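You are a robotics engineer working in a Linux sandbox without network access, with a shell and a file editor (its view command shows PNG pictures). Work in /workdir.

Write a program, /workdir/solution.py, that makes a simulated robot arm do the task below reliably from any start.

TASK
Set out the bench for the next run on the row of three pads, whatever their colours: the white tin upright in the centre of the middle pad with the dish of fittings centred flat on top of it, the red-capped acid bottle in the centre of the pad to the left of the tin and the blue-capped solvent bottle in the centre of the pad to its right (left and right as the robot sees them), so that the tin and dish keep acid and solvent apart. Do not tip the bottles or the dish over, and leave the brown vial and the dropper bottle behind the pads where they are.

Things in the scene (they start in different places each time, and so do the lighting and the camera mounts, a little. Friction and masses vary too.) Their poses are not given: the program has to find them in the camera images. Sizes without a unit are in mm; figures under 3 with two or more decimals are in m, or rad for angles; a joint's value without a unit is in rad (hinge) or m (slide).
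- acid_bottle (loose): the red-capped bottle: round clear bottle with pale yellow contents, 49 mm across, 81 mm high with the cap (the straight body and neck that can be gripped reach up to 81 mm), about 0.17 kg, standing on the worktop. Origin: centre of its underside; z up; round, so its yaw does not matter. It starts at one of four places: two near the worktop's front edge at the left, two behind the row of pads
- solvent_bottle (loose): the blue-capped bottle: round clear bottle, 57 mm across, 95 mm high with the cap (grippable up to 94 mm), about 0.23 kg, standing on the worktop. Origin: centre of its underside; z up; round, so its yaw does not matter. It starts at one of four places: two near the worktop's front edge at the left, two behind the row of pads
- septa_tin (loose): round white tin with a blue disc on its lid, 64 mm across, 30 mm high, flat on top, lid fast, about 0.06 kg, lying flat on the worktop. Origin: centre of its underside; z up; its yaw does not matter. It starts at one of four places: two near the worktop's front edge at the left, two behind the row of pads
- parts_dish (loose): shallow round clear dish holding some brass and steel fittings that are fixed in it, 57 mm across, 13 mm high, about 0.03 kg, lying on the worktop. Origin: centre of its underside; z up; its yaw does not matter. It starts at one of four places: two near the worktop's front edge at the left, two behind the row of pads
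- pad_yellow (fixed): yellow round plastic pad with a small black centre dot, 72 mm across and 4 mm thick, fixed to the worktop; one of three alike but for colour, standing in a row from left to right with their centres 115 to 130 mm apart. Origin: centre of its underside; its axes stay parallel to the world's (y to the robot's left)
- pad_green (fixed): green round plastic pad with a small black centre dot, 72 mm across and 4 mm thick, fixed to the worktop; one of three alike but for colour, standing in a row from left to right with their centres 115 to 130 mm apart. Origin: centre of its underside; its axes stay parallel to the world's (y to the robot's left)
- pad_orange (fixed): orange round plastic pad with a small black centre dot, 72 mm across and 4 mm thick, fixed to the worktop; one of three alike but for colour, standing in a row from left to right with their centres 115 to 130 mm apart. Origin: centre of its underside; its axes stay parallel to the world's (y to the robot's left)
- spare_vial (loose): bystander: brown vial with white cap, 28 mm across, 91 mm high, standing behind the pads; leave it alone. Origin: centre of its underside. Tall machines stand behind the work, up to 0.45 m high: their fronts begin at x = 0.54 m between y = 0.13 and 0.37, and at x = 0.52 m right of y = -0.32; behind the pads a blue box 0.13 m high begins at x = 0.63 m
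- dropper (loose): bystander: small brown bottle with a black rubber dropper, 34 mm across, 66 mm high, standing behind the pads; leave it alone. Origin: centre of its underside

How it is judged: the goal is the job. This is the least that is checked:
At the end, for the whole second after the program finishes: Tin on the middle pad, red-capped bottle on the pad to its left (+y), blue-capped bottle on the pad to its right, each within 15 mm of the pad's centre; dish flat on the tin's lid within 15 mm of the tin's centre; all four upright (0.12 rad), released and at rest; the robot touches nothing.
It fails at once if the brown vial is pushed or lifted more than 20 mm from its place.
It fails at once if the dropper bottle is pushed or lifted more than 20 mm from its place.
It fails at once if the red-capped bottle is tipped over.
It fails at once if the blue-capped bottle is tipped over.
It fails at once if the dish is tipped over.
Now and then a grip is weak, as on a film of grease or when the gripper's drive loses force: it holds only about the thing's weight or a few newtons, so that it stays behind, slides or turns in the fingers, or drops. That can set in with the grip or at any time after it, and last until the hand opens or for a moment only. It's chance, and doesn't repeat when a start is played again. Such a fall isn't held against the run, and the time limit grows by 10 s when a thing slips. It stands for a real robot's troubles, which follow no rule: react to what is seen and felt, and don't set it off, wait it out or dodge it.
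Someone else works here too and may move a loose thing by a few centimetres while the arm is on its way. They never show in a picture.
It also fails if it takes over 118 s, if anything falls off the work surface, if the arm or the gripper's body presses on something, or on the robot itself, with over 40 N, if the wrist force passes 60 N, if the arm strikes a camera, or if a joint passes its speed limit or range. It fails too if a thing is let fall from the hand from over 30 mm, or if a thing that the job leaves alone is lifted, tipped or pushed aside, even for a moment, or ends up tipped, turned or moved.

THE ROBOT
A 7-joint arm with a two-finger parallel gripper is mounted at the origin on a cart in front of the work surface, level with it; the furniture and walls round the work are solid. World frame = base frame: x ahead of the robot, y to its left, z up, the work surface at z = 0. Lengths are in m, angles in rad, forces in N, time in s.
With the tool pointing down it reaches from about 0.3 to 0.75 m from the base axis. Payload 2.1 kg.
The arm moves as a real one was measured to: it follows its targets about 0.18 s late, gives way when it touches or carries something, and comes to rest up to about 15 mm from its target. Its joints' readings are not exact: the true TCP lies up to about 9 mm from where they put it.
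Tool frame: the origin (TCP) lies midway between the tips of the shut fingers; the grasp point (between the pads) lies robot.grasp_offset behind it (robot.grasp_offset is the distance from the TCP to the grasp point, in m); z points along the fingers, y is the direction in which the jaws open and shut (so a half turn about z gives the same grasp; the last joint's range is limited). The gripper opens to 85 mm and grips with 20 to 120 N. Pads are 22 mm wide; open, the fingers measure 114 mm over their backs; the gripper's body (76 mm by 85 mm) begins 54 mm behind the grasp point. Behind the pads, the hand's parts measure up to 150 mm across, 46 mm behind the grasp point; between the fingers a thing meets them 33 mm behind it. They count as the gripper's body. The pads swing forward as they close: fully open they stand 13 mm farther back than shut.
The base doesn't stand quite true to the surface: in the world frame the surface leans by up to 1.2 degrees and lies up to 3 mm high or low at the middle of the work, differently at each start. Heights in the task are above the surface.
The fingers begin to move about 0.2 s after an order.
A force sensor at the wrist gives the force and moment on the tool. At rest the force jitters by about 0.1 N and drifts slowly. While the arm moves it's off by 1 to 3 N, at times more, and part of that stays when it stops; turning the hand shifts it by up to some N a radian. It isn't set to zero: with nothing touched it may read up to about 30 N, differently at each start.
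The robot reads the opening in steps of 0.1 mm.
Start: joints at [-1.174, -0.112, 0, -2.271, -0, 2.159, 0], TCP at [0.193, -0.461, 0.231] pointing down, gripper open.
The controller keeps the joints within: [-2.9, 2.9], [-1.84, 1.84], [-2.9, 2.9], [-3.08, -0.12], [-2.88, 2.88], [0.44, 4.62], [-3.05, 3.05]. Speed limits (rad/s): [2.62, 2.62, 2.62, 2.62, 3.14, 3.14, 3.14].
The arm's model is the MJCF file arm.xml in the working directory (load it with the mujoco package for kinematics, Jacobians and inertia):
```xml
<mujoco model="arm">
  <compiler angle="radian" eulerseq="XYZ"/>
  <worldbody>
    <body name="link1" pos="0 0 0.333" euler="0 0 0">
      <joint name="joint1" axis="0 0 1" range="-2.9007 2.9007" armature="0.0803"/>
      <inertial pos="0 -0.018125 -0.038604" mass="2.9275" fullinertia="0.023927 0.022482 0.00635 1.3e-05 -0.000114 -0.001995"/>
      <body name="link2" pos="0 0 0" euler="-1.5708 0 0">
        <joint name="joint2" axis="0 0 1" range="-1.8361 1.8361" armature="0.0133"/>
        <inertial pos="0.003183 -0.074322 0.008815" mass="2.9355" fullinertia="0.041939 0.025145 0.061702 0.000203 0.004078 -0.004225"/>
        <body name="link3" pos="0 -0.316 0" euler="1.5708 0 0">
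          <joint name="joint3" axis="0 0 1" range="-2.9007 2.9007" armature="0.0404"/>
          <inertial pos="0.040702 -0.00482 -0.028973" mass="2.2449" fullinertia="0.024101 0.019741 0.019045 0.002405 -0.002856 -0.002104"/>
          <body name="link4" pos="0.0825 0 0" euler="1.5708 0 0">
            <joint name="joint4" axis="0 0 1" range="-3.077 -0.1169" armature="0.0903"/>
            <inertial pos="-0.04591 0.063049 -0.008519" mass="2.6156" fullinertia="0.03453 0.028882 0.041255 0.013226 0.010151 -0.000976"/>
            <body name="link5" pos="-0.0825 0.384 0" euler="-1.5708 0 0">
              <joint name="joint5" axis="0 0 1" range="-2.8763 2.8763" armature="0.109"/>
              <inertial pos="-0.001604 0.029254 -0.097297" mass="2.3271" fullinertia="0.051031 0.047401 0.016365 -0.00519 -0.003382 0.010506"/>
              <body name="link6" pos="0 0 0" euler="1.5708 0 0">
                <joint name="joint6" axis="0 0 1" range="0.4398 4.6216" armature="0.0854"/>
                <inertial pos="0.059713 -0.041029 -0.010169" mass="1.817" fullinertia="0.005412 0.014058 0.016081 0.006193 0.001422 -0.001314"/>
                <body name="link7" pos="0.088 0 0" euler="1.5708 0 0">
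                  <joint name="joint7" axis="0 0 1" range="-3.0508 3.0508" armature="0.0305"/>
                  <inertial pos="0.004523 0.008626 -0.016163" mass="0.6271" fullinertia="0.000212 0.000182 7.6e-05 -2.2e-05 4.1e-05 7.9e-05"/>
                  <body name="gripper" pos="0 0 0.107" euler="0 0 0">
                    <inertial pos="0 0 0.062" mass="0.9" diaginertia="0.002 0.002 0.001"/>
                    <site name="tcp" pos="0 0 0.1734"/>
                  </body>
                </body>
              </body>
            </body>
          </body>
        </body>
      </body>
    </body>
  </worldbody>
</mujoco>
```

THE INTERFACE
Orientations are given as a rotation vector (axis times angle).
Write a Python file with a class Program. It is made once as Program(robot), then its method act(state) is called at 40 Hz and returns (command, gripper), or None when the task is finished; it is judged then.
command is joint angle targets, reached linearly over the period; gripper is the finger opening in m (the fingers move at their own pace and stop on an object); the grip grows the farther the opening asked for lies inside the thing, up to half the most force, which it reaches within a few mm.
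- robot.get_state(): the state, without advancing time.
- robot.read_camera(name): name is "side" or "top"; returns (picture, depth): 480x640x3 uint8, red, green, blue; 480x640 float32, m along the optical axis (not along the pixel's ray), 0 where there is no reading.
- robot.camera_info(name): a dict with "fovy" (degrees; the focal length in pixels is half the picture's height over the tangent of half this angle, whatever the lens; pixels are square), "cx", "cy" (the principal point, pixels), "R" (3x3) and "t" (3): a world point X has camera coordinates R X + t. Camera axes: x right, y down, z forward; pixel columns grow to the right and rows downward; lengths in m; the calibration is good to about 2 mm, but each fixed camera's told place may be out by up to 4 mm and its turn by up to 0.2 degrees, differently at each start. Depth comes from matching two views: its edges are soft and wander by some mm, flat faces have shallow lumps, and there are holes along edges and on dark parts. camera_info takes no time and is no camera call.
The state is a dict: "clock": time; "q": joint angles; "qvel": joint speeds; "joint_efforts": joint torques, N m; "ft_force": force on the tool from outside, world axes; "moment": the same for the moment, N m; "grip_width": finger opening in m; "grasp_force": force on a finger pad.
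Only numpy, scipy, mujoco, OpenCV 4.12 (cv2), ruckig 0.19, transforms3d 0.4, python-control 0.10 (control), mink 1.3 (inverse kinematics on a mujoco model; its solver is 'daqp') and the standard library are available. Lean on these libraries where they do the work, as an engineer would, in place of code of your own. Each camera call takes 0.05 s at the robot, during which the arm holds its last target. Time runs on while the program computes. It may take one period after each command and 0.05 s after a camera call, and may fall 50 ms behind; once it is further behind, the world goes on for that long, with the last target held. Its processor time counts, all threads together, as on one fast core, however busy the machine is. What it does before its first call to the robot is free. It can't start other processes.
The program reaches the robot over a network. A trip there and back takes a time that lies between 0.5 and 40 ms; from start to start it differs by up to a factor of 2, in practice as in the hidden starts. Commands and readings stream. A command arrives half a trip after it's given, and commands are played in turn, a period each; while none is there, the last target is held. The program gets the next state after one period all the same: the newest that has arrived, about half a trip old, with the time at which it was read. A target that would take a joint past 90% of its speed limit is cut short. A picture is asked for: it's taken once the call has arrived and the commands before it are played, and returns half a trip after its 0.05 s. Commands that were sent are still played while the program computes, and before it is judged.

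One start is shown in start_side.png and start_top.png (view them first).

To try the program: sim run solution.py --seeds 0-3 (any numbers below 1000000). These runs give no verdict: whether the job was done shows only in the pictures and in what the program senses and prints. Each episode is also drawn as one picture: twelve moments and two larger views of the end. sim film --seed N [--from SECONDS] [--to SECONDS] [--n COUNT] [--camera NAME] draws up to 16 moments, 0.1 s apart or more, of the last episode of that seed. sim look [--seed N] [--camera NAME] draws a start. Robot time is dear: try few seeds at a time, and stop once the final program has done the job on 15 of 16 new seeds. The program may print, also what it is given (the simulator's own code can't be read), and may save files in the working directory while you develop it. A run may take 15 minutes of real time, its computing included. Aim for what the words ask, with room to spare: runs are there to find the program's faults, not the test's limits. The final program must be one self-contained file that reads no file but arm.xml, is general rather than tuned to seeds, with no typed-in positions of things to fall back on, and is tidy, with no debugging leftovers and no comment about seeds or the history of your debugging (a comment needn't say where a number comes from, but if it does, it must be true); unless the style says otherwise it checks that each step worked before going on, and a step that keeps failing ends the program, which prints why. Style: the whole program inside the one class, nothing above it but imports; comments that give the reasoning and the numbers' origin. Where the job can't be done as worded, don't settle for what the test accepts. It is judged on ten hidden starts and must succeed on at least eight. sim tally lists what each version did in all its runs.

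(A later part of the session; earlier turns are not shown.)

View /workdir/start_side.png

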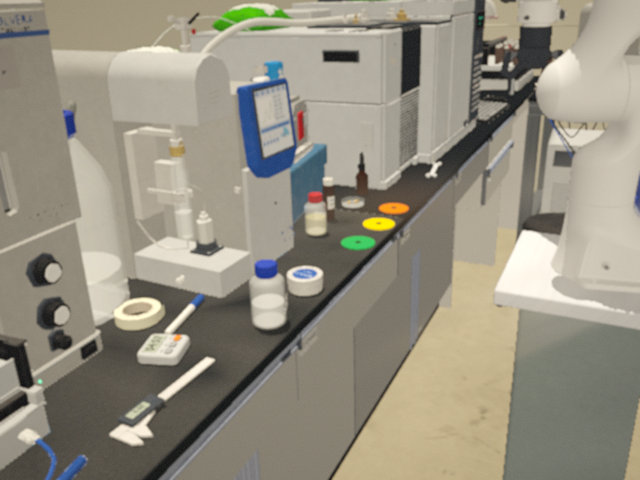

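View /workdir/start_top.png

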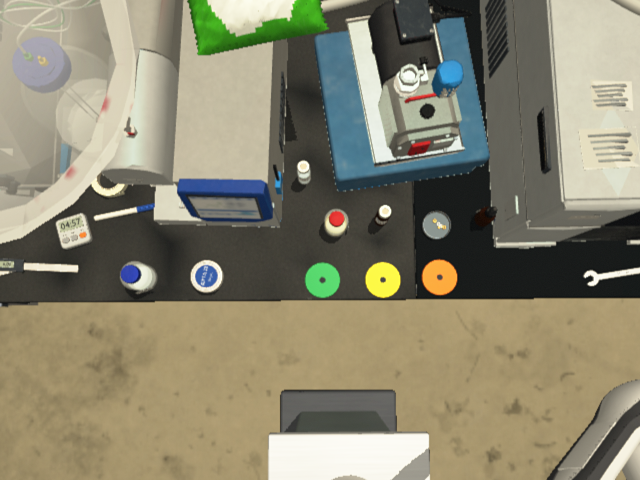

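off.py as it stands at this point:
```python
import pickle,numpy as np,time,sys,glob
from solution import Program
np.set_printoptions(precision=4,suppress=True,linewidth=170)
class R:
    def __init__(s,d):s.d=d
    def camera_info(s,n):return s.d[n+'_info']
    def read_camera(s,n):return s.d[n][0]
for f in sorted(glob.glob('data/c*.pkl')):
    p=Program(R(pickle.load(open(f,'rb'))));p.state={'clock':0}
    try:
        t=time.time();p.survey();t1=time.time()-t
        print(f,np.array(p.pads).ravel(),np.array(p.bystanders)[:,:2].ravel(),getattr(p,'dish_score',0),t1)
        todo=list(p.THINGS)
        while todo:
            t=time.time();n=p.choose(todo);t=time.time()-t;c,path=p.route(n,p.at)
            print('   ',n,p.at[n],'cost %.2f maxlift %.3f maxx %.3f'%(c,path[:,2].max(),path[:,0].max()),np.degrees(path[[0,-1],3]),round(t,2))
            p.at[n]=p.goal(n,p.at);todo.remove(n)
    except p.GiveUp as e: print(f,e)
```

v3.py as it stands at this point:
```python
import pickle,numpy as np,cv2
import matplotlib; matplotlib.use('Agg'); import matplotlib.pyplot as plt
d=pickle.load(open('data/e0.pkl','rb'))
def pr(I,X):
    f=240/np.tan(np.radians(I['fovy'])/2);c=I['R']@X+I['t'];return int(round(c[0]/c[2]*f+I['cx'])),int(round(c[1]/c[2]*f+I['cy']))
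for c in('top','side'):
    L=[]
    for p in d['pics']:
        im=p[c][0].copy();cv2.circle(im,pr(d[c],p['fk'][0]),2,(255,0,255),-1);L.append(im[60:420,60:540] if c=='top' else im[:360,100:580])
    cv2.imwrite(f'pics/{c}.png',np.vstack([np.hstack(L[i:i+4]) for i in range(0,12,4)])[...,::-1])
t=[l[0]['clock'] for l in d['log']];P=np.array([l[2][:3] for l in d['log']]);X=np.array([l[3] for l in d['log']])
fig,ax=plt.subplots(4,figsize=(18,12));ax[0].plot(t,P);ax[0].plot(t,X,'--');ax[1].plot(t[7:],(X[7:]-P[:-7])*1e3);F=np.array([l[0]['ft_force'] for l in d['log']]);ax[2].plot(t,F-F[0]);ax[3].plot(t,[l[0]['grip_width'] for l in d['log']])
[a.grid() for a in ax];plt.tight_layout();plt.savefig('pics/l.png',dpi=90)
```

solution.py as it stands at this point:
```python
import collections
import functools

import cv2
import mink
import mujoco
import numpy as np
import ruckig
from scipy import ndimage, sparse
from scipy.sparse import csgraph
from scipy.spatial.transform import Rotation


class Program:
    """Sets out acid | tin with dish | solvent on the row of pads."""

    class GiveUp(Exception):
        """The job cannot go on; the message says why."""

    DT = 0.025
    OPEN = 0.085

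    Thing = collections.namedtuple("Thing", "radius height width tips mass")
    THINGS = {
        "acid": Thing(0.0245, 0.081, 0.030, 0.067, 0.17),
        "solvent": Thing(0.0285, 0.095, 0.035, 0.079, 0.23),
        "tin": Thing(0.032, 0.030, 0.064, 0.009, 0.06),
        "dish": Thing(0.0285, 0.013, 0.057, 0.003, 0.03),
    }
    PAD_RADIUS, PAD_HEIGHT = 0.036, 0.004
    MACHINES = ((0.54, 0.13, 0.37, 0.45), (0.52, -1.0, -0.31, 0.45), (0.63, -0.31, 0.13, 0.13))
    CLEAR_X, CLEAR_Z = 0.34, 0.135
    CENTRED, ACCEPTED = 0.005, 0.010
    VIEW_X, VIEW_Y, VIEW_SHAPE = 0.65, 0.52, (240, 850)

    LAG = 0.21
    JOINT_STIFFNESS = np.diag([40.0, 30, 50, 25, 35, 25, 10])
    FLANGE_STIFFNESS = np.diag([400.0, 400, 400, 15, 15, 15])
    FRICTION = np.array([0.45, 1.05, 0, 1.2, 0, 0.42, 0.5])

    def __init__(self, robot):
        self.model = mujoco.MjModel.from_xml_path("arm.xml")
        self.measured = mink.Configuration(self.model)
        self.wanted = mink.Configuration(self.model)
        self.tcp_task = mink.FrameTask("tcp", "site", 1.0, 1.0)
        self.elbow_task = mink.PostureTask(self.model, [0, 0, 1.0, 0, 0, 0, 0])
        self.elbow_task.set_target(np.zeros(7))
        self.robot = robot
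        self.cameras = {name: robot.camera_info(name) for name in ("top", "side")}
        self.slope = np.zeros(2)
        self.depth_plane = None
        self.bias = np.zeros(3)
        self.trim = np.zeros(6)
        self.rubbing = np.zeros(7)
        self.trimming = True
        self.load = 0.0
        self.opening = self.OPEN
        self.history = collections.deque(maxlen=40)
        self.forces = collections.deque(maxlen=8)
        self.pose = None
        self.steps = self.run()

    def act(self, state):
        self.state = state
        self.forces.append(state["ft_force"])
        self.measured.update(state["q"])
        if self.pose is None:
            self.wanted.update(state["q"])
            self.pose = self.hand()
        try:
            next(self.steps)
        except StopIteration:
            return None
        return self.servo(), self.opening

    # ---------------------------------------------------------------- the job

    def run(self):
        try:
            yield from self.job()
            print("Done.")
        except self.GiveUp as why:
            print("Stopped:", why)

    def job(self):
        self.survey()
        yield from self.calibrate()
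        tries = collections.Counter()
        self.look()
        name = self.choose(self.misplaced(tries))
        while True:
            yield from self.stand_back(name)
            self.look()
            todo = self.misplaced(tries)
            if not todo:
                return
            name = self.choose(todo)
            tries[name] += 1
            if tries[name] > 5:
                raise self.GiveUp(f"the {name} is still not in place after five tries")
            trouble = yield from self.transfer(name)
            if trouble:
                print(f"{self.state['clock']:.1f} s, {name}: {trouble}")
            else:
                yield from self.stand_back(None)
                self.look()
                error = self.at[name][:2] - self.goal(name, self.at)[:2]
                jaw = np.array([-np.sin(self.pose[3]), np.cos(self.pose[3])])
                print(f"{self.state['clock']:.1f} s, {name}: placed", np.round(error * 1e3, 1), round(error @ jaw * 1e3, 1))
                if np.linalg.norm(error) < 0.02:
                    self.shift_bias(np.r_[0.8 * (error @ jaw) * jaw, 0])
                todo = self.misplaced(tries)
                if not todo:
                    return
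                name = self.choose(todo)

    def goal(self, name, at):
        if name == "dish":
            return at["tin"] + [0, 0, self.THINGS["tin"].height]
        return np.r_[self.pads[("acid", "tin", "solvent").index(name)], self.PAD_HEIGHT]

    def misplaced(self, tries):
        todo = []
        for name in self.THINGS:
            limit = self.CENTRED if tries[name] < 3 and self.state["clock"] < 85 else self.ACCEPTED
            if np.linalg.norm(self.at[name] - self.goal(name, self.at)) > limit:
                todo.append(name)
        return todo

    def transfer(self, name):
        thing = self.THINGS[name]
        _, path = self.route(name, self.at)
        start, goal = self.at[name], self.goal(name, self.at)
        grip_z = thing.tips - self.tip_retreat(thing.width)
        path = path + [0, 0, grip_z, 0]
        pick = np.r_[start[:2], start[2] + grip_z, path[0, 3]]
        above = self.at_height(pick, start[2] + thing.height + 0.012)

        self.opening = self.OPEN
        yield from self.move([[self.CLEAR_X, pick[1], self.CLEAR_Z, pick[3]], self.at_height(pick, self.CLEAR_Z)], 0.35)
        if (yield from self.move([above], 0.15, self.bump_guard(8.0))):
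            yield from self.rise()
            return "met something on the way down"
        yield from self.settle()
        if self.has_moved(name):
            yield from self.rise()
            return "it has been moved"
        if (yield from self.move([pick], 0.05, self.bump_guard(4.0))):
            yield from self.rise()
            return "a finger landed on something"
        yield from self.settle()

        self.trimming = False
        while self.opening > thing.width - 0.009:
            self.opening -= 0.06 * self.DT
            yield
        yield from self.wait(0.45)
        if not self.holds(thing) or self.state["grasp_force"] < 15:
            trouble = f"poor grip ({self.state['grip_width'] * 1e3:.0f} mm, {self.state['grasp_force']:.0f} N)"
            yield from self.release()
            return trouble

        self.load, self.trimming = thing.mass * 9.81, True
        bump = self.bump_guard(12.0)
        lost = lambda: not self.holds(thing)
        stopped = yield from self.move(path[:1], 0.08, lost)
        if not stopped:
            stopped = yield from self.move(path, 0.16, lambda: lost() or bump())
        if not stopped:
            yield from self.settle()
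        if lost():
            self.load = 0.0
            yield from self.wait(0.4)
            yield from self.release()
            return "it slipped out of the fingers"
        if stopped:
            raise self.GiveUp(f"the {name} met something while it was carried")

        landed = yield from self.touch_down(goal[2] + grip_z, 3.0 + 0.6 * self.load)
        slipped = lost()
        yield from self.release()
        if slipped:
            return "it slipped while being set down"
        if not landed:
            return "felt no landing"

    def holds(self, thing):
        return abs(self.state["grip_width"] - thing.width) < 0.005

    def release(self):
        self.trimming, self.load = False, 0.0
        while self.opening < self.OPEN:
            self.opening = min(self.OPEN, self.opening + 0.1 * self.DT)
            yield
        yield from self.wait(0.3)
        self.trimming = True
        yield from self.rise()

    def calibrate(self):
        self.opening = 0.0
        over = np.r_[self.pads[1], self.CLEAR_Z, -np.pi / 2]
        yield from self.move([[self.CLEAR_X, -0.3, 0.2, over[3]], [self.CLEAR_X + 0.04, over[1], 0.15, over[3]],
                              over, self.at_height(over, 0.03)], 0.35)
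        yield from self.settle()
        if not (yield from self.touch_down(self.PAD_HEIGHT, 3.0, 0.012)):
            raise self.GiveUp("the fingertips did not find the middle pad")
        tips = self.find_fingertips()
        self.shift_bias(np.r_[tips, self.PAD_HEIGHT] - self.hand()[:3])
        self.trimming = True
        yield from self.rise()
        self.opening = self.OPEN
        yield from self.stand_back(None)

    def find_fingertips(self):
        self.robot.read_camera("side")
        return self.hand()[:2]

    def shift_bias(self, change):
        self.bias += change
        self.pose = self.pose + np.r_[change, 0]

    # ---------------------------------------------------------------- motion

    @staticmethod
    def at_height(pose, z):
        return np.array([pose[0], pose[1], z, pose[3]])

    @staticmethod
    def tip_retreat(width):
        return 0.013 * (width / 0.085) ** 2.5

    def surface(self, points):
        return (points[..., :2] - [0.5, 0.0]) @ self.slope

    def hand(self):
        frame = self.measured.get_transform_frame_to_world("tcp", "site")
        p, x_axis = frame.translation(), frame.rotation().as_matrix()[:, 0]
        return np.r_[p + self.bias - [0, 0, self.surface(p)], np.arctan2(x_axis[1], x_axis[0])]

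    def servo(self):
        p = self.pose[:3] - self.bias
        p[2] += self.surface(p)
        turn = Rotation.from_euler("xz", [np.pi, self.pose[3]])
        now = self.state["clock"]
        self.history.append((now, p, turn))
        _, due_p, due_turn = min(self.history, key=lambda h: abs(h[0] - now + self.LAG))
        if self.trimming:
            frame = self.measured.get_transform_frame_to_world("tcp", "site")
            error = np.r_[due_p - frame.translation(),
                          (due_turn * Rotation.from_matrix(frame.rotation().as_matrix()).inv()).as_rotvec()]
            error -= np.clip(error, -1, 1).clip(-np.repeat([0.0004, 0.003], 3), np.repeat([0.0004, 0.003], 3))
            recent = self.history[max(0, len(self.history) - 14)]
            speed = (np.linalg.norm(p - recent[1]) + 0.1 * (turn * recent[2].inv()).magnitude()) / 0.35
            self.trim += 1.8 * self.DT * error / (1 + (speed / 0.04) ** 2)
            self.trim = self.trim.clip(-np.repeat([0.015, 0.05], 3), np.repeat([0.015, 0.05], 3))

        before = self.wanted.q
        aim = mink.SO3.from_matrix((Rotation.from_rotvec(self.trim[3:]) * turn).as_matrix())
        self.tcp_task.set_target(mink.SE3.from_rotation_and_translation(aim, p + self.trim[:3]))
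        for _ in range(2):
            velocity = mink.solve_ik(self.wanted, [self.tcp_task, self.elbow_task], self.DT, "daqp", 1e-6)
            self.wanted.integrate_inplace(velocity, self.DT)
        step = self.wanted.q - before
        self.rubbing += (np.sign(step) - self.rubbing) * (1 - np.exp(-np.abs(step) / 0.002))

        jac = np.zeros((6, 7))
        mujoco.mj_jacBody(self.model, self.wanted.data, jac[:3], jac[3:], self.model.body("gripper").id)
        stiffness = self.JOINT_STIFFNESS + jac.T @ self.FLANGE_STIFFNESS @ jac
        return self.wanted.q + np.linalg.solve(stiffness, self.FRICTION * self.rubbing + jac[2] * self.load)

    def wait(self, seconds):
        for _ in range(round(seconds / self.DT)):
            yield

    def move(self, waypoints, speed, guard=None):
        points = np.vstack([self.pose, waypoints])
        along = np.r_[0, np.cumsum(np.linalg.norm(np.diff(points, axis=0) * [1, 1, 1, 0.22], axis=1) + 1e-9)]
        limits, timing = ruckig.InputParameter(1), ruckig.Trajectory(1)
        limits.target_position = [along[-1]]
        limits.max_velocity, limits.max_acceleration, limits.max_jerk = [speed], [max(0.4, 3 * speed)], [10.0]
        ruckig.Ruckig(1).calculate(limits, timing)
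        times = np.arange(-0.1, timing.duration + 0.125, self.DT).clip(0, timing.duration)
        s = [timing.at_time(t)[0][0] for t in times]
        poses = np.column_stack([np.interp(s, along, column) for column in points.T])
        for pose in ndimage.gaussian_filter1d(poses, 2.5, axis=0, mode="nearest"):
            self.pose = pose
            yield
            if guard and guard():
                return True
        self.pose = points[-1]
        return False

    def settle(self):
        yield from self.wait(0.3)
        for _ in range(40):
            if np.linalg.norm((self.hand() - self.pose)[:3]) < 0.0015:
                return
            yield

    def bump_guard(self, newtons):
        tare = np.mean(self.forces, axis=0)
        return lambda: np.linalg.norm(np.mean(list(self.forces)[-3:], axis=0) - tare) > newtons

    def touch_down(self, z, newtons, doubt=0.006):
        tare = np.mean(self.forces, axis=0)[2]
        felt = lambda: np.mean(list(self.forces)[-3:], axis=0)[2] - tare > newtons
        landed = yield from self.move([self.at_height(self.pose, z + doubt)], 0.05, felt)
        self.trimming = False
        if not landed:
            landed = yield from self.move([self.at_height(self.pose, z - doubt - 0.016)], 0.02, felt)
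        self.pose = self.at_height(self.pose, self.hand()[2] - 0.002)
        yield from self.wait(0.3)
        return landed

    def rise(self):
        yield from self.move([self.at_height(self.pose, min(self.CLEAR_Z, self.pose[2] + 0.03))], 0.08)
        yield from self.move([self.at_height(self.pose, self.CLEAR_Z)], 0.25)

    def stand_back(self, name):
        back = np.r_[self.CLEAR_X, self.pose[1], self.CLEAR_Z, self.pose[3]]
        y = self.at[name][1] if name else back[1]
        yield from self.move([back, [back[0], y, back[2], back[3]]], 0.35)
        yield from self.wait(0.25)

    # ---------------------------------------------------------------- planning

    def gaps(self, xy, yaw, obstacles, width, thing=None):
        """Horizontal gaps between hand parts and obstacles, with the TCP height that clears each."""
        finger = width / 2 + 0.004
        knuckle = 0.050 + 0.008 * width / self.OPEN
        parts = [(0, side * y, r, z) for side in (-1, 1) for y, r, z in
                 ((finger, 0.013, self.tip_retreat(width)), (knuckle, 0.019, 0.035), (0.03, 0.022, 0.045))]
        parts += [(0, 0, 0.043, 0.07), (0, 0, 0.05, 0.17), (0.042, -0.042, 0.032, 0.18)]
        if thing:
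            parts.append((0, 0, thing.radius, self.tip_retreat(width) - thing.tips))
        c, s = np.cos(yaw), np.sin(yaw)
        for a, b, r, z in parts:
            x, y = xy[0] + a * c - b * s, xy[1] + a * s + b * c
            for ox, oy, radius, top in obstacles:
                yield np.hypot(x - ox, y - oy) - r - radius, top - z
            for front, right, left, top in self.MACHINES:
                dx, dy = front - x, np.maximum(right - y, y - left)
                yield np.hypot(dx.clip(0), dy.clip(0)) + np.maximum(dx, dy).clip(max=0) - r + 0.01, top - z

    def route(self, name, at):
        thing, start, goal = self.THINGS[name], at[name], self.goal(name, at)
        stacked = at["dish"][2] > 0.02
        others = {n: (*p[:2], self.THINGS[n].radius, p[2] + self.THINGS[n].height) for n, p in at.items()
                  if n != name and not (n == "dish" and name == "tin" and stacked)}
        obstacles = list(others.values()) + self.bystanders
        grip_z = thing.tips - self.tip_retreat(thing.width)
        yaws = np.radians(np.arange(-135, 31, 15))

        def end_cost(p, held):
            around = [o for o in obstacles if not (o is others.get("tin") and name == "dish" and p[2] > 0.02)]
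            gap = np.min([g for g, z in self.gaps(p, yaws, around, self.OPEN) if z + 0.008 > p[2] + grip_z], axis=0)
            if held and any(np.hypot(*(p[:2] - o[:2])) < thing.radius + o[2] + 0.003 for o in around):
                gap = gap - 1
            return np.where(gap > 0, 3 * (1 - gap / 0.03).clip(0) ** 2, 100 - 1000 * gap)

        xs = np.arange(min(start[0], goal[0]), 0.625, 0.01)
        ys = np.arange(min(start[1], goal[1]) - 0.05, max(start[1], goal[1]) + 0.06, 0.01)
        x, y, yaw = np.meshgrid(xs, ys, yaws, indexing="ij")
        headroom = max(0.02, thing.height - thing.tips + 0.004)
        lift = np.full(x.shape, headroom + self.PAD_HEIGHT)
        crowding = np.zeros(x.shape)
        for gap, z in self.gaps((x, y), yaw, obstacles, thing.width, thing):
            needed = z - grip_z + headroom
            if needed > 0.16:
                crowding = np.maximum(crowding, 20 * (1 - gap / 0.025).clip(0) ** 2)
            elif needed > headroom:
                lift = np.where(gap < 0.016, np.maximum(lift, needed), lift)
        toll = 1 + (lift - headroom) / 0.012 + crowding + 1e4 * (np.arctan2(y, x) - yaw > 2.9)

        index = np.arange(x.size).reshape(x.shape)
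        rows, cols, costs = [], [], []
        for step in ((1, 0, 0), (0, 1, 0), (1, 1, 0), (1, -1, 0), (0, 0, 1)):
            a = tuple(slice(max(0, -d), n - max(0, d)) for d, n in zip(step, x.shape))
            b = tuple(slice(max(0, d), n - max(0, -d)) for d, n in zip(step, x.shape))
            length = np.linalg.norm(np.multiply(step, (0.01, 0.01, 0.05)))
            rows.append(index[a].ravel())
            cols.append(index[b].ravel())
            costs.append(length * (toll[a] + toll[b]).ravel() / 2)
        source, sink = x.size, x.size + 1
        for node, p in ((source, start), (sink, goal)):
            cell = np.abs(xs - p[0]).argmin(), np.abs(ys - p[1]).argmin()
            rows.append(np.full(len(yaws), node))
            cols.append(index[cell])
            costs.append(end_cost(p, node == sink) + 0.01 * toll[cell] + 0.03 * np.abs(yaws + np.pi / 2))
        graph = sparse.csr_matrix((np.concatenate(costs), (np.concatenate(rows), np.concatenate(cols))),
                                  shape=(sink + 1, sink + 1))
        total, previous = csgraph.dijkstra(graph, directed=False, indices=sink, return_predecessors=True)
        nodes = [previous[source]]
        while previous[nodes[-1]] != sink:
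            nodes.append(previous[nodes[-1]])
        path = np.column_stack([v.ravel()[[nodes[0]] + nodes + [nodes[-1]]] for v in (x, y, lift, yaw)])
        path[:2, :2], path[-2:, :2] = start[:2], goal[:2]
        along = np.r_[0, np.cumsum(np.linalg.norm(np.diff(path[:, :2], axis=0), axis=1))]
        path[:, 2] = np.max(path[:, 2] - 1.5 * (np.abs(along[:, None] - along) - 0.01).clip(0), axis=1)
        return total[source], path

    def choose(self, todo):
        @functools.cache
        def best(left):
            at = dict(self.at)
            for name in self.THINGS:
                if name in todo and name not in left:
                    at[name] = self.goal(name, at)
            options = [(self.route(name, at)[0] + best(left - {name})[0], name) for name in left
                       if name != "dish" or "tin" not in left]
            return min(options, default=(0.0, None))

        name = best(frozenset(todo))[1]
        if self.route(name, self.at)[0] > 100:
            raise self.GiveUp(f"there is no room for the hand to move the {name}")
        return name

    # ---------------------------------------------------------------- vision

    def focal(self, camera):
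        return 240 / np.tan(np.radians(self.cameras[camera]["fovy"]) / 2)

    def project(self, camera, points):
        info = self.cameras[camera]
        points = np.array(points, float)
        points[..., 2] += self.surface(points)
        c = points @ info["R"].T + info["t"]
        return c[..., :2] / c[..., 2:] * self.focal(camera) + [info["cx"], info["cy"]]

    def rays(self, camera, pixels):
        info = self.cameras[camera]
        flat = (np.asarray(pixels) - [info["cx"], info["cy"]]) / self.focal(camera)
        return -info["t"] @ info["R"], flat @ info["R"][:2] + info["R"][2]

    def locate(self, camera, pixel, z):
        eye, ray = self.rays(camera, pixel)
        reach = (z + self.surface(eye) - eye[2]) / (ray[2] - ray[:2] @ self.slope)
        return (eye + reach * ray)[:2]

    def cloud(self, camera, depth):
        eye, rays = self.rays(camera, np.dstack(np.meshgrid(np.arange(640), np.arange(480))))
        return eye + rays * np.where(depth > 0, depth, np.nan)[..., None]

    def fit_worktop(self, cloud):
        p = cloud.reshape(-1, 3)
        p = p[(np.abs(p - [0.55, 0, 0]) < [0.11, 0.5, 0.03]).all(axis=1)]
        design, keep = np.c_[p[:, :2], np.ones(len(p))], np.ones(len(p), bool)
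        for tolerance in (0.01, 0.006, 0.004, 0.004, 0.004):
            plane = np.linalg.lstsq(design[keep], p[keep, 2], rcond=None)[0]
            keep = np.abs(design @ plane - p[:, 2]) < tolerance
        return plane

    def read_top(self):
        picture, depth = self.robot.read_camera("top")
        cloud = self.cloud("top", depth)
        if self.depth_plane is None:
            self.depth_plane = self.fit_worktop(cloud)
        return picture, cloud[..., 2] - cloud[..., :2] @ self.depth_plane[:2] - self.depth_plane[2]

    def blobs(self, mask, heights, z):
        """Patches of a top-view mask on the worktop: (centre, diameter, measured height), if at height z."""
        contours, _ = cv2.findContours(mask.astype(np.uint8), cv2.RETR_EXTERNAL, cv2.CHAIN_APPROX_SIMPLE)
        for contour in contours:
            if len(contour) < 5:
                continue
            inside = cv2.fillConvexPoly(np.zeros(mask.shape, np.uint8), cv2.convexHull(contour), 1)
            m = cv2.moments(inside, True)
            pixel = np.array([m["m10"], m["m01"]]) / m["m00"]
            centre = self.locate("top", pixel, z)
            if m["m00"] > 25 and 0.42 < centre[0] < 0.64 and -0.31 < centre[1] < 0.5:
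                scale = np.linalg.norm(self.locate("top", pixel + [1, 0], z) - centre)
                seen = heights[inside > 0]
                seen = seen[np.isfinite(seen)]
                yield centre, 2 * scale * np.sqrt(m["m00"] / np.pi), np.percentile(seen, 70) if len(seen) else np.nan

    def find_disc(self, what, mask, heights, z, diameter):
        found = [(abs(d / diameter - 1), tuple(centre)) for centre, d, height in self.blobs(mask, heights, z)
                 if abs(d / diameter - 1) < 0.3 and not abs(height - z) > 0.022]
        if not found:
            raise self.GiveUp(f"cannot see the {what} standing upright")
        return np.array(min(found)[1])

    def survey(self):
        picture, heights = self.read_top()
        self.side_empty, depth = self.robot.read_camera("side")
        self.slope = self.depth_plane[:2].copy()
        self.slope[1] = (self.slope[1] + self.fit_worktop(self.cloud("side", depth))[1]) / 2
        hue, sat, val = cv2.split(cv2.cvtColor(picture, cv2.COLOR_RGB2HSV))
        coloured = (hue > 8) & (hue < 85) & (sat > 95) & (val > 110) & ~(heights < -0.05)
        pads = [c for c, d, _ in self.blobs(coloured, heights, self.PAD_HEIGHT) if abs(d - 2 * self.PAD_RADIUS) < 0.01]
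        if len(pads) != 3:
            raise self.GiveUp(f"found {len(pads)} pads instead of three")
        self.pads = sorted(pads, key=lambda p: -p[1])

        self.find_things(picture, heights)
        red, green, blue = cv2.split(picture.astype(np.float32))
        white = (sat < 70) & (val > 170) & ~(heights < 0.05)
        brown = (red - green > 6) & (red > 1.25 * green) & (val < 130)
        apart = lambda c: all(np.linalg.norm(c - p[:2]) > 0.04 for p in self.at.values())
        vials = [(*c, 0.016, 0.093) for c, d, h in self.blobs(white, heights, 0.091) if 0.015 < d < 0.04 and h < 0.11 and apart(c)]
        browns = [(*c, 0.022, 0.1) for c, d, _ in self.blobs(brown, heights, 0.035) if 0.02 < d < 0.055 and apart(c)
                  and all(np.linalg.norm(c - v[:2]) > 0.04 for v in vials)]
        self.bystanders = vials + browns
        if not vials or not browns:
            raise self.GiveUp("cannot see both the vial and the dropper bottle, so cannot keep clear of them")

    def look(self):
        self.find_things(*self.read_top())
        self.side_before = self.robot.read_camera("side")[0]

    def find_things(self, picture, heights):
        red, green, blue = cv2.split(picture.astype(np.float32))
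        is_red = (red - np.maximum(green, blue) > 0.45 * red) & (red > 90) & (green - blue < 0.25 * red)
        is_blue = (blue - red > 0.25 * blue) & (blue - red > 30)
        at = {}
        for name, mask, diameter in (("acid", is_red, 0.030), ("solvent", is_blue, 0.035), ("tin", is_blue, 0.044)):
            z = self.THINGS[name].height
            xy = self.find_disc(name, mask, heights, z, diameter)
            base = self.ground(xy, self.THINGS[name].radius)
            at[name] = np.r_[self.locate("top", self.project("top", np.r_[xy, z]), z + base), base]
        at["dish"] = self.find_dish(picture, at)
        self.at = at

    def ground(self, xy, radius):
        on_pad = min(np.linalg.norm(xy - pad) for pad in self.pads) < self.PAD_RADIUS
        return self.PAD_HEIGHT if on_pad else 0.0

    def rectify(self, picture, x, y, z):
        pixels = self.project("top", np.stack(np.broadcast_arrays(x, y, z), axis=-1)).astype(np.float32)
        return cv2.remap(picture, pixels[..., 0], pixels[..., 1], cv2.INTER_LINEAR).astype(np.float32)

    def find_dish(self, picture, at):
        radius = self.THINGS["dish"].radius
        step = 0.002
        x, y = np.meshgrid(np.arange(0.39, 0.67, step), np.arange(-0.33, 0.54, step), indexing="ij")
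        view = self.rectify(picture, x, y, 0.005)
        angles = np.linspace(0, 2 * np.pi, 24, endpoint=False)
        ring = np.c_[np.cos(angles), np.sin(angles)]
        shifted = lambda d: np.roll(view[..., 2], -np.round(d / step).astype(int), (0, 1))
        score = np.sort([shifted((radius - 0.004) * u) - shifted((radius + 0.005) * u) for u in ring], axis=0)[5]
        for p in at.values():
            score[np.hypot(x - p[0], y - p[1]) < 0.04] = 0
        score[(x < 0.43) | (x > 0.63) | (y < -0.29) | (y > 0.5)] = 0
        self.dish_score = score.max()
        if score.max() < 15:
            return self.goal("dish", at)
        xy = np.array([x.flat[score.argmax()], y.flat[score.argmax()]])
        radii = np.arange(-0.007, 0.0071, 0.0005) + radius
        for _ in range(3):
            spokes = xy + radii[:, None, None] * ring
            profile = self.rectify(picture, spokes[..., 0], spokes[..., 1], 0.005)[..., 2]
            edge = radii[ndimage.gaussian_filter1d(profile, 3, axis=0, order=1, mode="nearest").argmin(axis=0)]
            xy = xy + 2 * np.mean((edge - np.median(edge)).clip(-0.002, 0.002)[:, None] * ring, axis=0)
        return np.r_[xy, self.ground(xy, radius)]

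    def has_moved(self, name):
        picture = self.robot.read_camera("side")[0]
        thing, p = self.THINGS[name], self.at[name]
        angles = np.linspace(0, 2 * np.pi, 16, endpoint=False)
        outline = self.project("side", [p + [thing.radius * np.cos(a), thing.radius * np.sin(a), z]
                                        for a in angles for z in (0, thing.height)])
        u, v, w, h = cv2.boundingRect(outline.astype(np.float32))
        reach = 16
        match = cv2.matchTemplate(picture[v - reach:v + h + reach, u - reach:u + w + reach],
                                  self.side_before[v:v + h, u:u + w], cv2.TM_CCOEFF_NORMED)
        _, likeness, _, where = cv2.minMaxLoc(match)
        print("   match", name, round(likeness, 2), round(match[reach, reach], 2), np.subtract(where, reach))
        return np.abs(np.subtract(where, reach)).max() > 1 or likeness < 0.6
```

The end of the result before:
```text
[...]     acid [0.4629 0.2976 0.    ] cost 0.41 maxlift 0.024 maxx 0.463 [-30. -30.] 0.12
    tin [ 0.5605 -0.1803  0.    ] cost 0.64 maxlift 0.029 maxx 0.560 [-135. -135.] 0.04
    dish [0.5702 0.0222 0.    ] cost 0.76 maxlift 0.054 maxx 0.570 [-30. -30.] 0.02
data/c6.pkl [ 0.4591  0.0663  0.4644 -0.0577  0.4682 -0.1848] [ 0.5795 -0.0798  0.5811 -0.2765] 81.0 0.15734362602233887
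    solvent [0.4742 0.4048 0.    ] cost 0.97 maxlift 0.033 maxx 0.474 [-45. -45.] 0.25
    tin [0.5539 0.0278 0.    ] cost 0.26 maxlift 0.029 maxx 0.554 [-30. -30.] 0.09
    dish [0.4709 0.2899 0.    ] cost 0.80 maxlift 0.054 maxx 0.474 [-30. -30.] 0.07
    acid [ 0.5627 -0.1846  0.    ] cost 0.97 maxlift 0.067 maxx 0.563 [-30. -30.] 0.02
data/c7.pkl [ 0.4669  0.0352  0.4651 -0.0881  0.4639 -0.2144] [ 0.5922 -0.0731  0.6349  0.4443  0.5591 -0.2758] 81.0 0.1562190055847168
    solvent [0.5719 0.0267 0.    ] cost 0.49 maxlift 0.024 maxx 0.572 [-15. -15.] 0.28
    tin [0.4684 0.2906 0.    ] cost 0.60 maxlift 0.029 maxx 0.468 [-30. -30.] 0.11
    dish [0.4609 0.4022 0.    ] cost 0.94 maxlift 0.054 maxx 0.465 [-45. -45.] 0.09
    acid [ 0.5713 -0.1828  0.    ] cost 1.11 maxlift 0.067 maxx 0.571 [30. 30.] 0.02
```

```bash
cd /workdir; python3 - <<'E'
s=open('solution.py').read()
s=s.replace("""        apart = lambda c: all(np.linalg.norm(c - p[:2]) > 0.04 for p in self.at.values())
""","""        behind = max(pad[0] for pad in self.pads) + self.PAD_RADIUS + 0.015
        apart = lambda c: c[0] > behind and c[1] < 0.13 and all(np.linalg.norm(c - p[:2]) > 0.04 for p in self.at.values())
""")
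s=s.replace("(0.63, -0.31, 0.13, 0.13))","(0.63, -0.31, 0.13, 0.13),\n                (0.66, -0.31, -0.04, 0.35))")
open('solution.py','w').write(s)
E
cat > dbg_tail.py <<'E'


import pickle, os, time, traceback, sys
class Spy:
    def __init__(s,r,p): s.r=r; s.p=p; s.grasp_offset=r.grasp_offset
    def camera_info(s,n): return s.r.camera_info(n)
    def read_camera(s,n):
        x=s.r.read_camera(n); p=s.p
        p.pics.append(dict(cam=n,im=x[0],dep=x[1],t=p.state['clock'],who=sys._getframe(1).f_code.co_name,hand=p.hand(),bias=p.bias.copy(),at=dict(getattr(p,'at',{})))); return x
Base=Program
class Program(Base):
    def __init__(s,r):
        s.pics=[];s.log=[]
        super().__init__(Spy(r,s))
    def dump(s):
        name='runs/%x.pkl'%(int(abs(s.cameras['top']['t'][0])*1e7))
        pickle.dump(dict(pics=s.pics,log=s.log,cams=s.cameras,slope=s.slope,pads=getattr(s,'pads',None),plane=s.depth_plane),open(name,'wb'));print(name,'bias',np.round(s.bias*1e3,1))
    def act(s,st):
        try: r=super().act(st)
        except Exception: print(traceback.format_exc()); r=None
        s.log.append((st,s.pose.copy(),s.hand(),s.opening,s.trim.copy()))
        if r is None: s.dump()
        return r
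E
cat > go.sh <<'E'
cat solution.py dbg_tail.py > dbg.py; sim run dbg.py --seeds $1
E
cat > pl.py <<'E'
import pickle,numpy as np,sys
import matplotlib; matplotlib.use('Agg'); import matplotlib.pyplot as plt
d=pickle.load(open(sys.argv[1],'rb'));L=d['log']
t=np.array([l[0]['clock'] for l in L]);P=np.array([l[1] for l in L]);X=np.array([l[2] for l in L])
Pd=np.array([np.interp(t-.21,t,P[:,j]) for j in range(4)]).T
F=np.array([l[0]['ft_force'] for l in L])
fig,ax=plt.subplots(5,figsize=(20,13),sharex=True);ax[0].plot(t,X[:,:2]);ax[1].plot(t,P[:,2],t,X[:,2]);ax[2].plot(t,(X-Pd)[:,:3]*1e3);ax[2].set_ylim(-10,10);ax[3].plot(t,F-F[0]);ax[4].plot(t,[[l[0]['grip_width']*1e3,l[0]['grasp_force'],l[3]*1e3] for l in L])
if len(sys.argv)>2: ax[0].set_xlim(float(sys.argv[2]),float(sys.argv[3]))
[a.grid() for a in ax];plt.tight_layout();plt.savefig('pics/l.png',dpi=90)
E
mkdir -p runs; python3 off.py | grep data; sh go.sh 0-1
```

```text
data/c0.pkl [ 0.4666  0.1051  0.4602 -0.0146  0.4647 -0.138 ] [ 0.5782 -0.0663  0.5747 -0.2707] 89.0 0.2197432518005371
data/c1.pkl [ 0.4695  0.081   0.4691 -0.0445  0.4717 -0.1687] [ 0.582  -0.0824  0.5603 -0.2816] 98.0 0.2207334041595459
data/c2.pkl [ 0.4567  0.047   0.462  -0.0766  0.4574 -0.2059] [ 0.5809 -0.0825  0.5822 -0.2762] 101.0 0.21953225135803223
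data/c3.pkl [ 0.4605  0.0469  0.4673 -0.0804  0.4683 -0.2   ] [ 0.5928 -0.0762  0.5646 -0.2797] 93.0 0.21340537071228027
data/c4.pkl [ 0.4628  0.0836  0.4657 -0.032   0.4642 -0.1606] [ 0.5914 -0.0845  0.5711 -0.281 ] 87.0 0.20996809005737305
data/c5.pkl [ 0.4626  0.0544  0.4645 -0.0756  0.4674 -0.2012] [ 0.5824 -0.08    0.5733 -0.2791] 67.0 0.24624323844909668
data/c6.pkl [ 0.4591  0.0663  0.4644 -0.0577  0.4682 -0.1848] [ 0.5795 -0.0798  0.5811 -0.2765] 81.0 0.2219398021697998
data/c7.pkl [ 0.4669  0.0352  0.4651 -0.0881  0.4639 -0.2144] [ 0.5922 -0.0731  0.5591 -0.2758] 81.0 0.19978666305541992
seed 0: ran (75.87 s, 0.88 s of it while the program computed)
  peaks (forces smoothed over 0.04 s; joint_speed as a share of its limit): {'wrist_N': 8.71, 'joint_speed': 0.47}
  printed:
       match tin 0.8 0.8 [0 0]
    28.4 s, tin: placed [2.1 1.8] 2.8
       match acid 0.97 0.97 [0 0]
    38.9 s, acid: poor grip (36 mm, 50 N)
       match acid 0.97 0.97 [0 0]
    48.5 s, acid: poor grip (37 mm, 50 N)
       match acid 0.97 0.97 [0 0]
    58.0 s, acid: poor grip (37 mm, 50 N)
       match dish 0.97 0.97 [0 0]
    Stopped: cannot see the tin standing upright
    runs/bb18a.pkl bias [ 1.6  1.6 -4.3]
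seed 1: ran (92.44 s, 1.33 s of it while the program computed)
  peaks (forces smoothed over 0.04 s; joint_speed as a share of its limit): {'wrist_N': 11.36, 'joint_speed': 0.51}
  printed:
       match solvent 0.99 0.99 [0 0]
    20.1 s, solvent: poor grip (40 mm, 52 N)
       match solvent 0.99 0.99 [0 0]
    29.6 s, solvent: poor grip (40 mm, 52 N)
       match solvent 0.99 0.99 [0 0]
    39.0 s, solvent: poor grip (40 mm, 52 N)
       match solvent 1.0 1.0 [0 0]
    56.7 s, solvent: placed [-0.9  3.7] 1.0
       match tin 0.79 0.78 [0 1]
    75.2 s, tin: placed [2.7 3.8] 4.7
       match dish 0.95 0.95 [0 0]
    Stopped: cannot see the tin standing upright
    runs/a7995.pkl bias [ 2.6  3.6 -2.9]
seed 0 drawn, picture: /workdir/pics/film_11_0.png
seed 1 drawn, picture: /workdir/pics/film_11_1.png
2 run
```

```bash
cd /workdir; python3 pl.py runs/bb18a.pkl; cat > v5.py <<'E'
import pickle,numpy as np,cv2,sys
T=[];S=[]
def pr(I,X):
    f=240/np.tan(np.radians(I['fovy'])/2);c=I['R']@X+I['t'];return int(round(c[0]/c[2]*f+I['cx'])),int(round(c[1]/c[2]*f+I['cy']))
for f in sys.argv[1:]:
    d=pickle.load(open(f,'rb'))
    a=[p for p in d['pics'] if p['cam']=='top'][-1];u,v=pr(d['cams']['top'],np.r_[d['pads'][1],0.02])
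    r=[cv2.resize(a['im'][v-28:v+28,u-28:u+28],(448,448),interpolation=cv2.INTER_CUBIC)]
    u,v=pr(d['cams']['side'],np.r_[d['pads'][1],0.02])
    for a in ([p for p in d['pics'] if p['cam']=='side'][0],[p for p in d['pics'] if p['who']=='find_fingertips'][0],[p for p in d['pics'] if p['who']=='has_moved'][-1]):
        r.append(cv2.resize(a['im'][v-36:v+20,u-28:u+28],(448,448),interpolation=cv2.INTER_CUBIC))
    T.append(np.hstack(r))
cv2.imwrite('pics/t.png',np.vstack(T)[...,::-1])
E
python3 v5.py runs/*.pkl
```

View /workdir/pics/l.png

View /workdir/pics/t.png

View /workdir/pics/film_11_1.png

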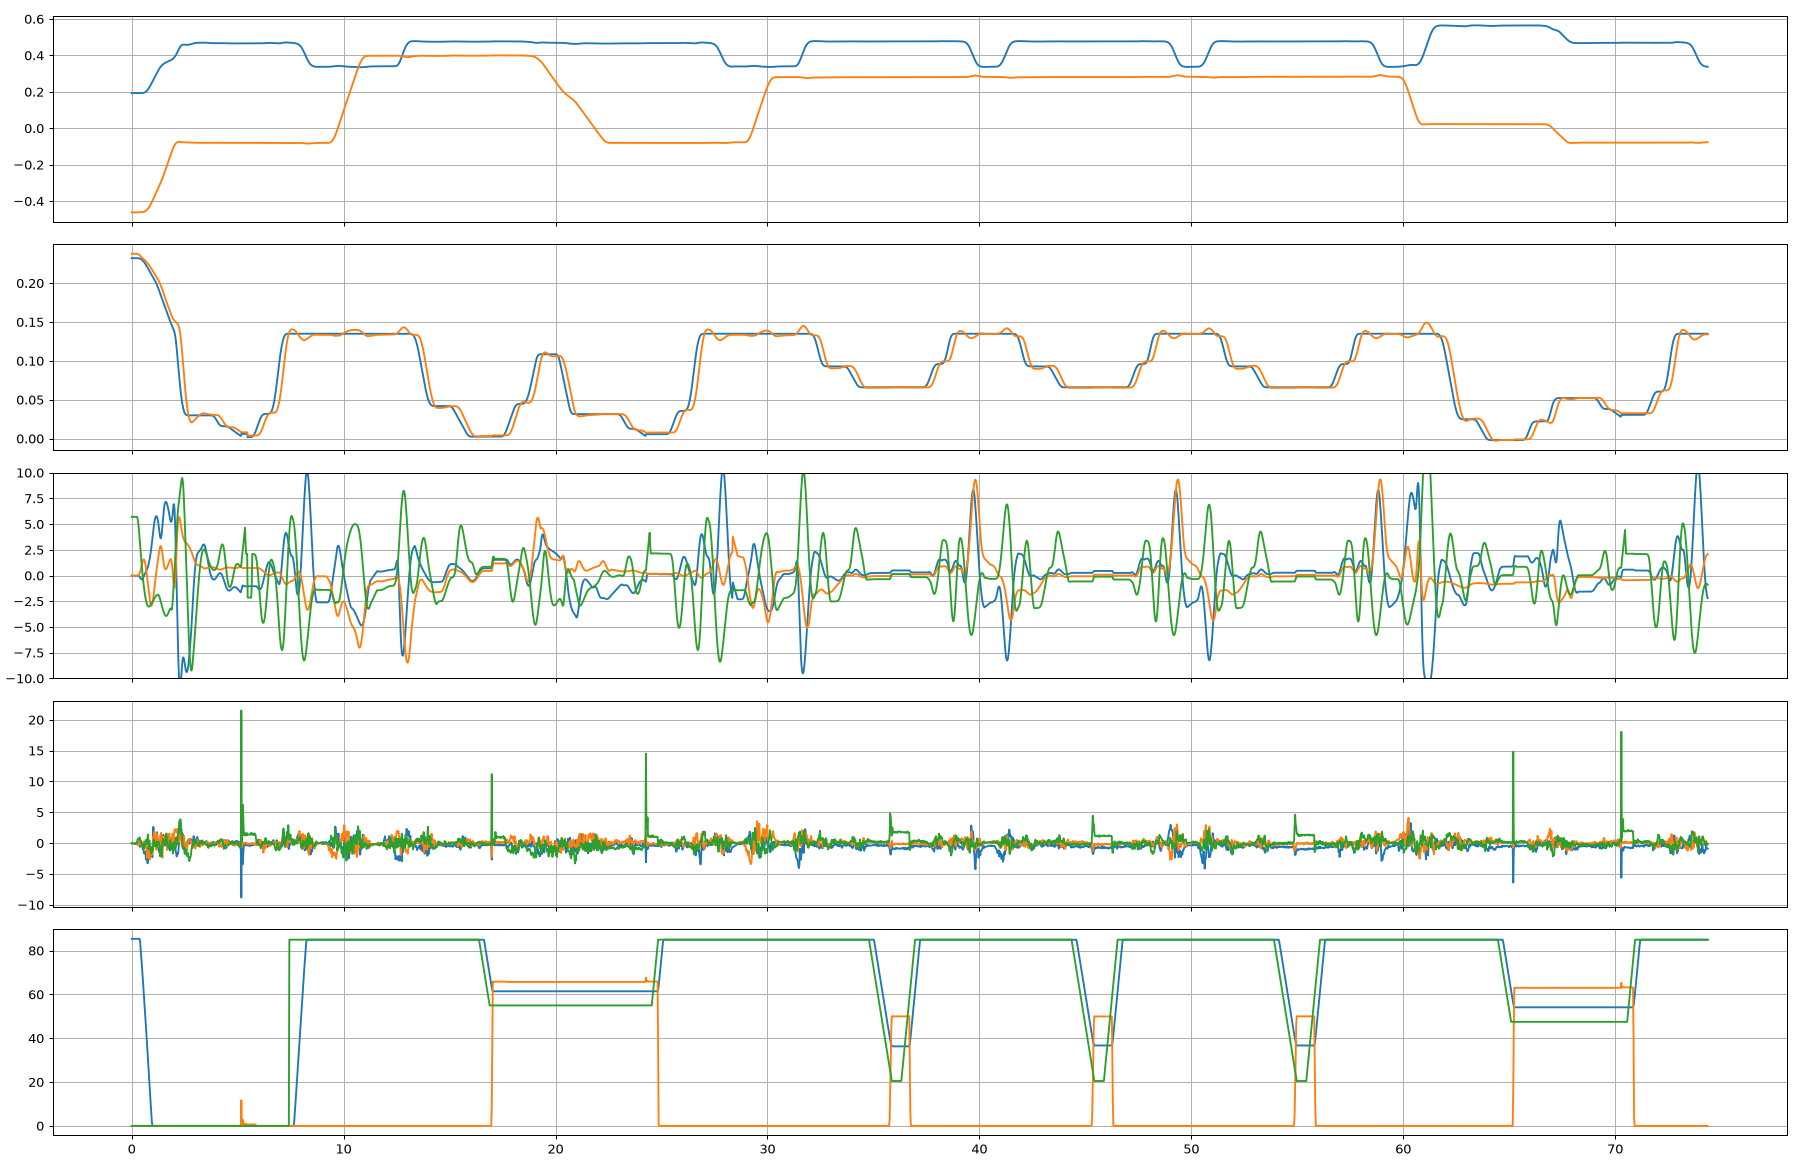

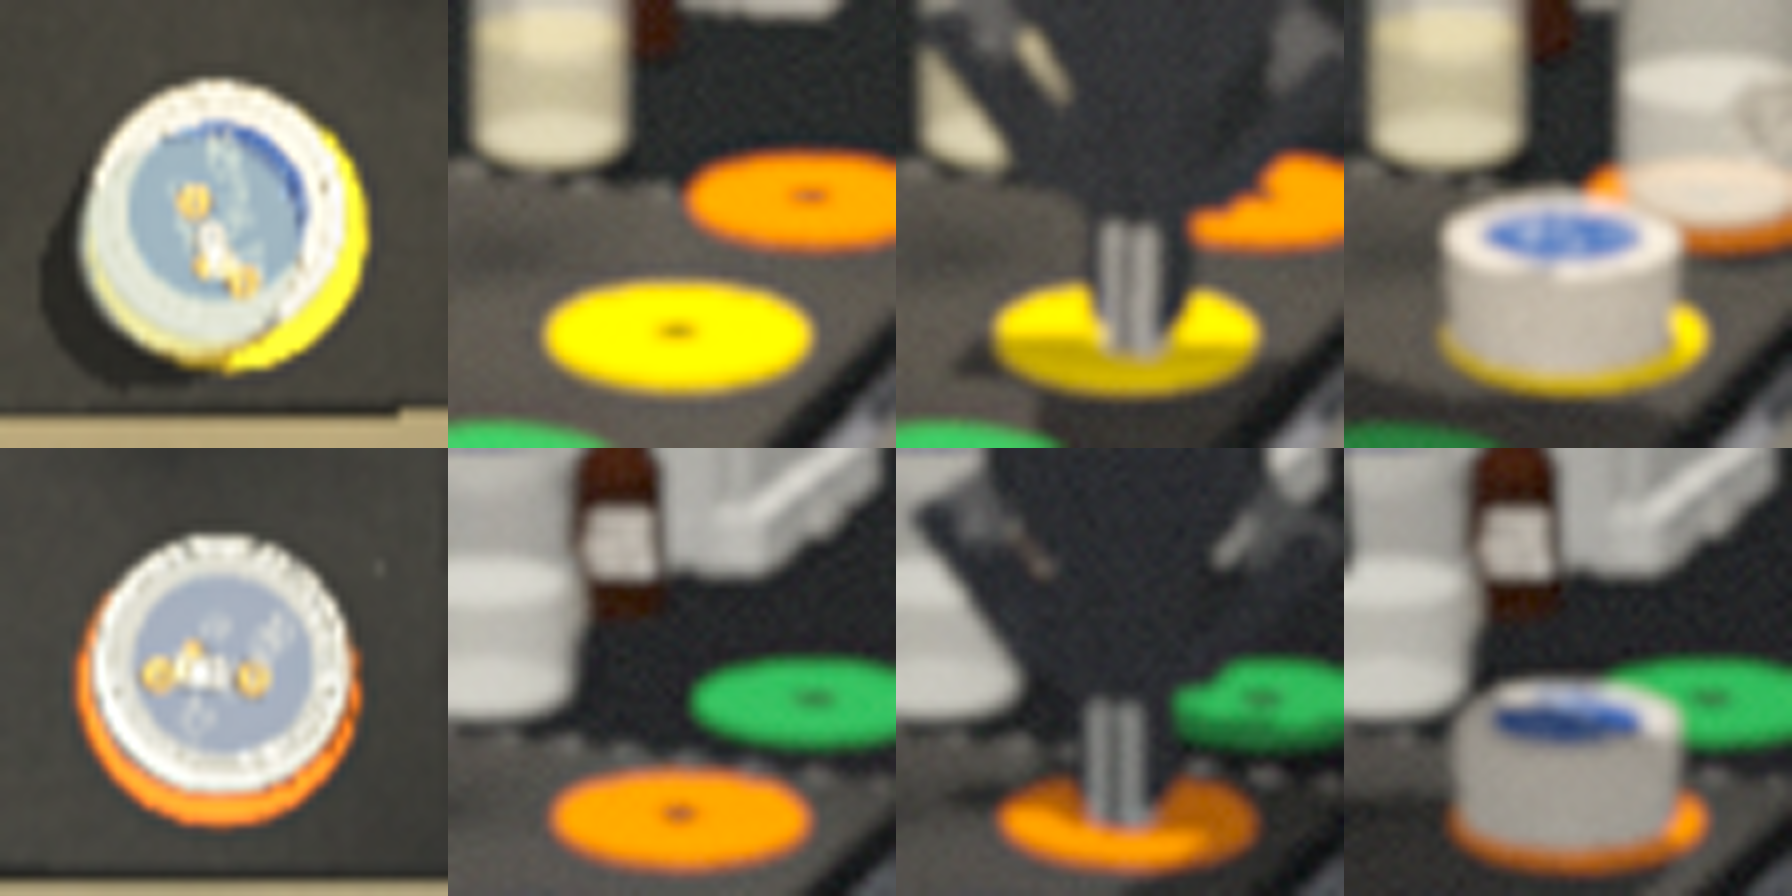

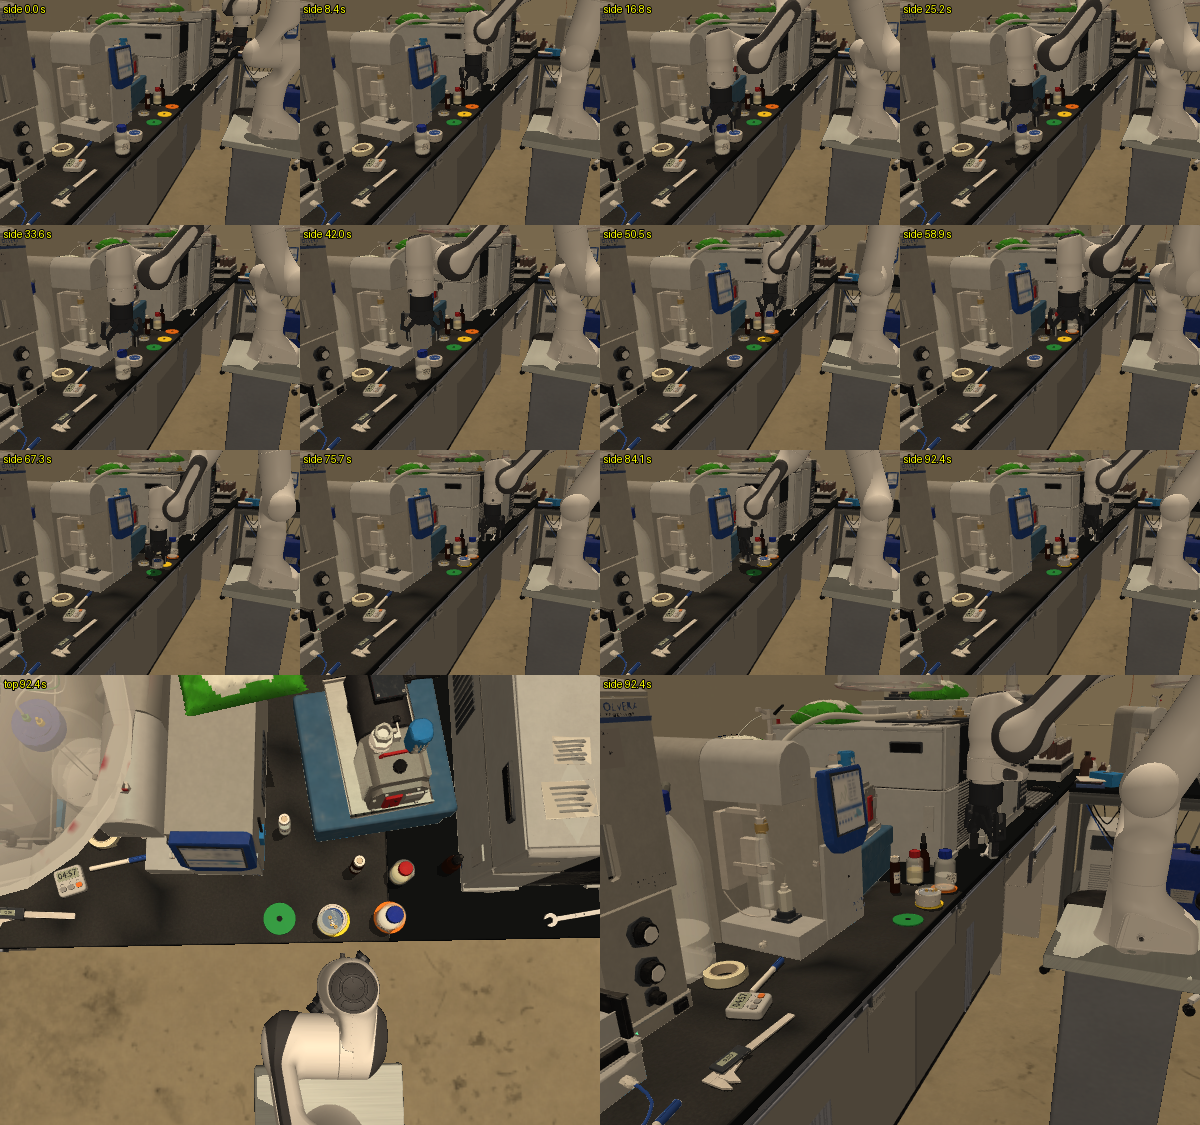

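```bash
cd /workdir; cat solution.py > ex2.py; cat >> ex2.py <<'E'
Base=Program
class Program(Base):
    def job(s):
        s.survey(); yield from s.calibrate(); s.look()
        for n,hs in (('acid',(.077,.073,.069,.065,.061,.057,.052)),('solvent',(.090,.086,.082,.078,.074,.070,.066))):
            yield from s.stand_back(n)
            p=np.r_[s.at[n][:2],.135,-np.pi/4]
            yield from s.move([p],.3)
            for h in hs:
                yield from s.move([s.at_height(p,h-.0015)],.06); yield from s.settle(); s.trimming=False
                while s.opening>.02: s.opening-=.0015; yield
                yield from s.wait(.6)
                print(n,round(s.hand()[2]+s.tip_retreat(s.state['grip_width']),4),s.state['grip_width'],round(s.state['grasp_force'],1))
                s.opening=.08; yield from s.wait(.6); s.trimming=True
            yield from s.rise()
E
sim run ex2.py --seeds 1
```

```text
seed 1: ran (64.35 s)
  peaks (forces smoothed over 0.04 s; joint_speed as a share of its limit): {'wrist_N': 20.44, 'joint_speed': 0.41}
  printed:
    acid 0.0758 0.023940000000000003 44.2
    acid 0.0729 0.028196000000000002 45.0
    acid 0.0689 0.03325 51.0
    acid 0.0714 0.031654 53.8
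    acid 0.0628 0.041762 55.3
    acid 0.0584 0.043757000000000004 60.4
    acid 0.053 0.044954 60.7
    solvent 0.0887 0.028861 48.7
    solvent 0.0865 0.032053000000000005 49.2
    solvent 0.0825 0.037107 51.6
    solvent 0.079 0.041762 52.1
    solvent 0.0756 0.046151000000000005 52.6
    solvent 0.0724 0.049609 56.9
    solvent 0.0688 0.051604000000000004 61.9
    Done.
seed 1 drawn, picture: /workdir/pics/film_12_1.png
1 run
```

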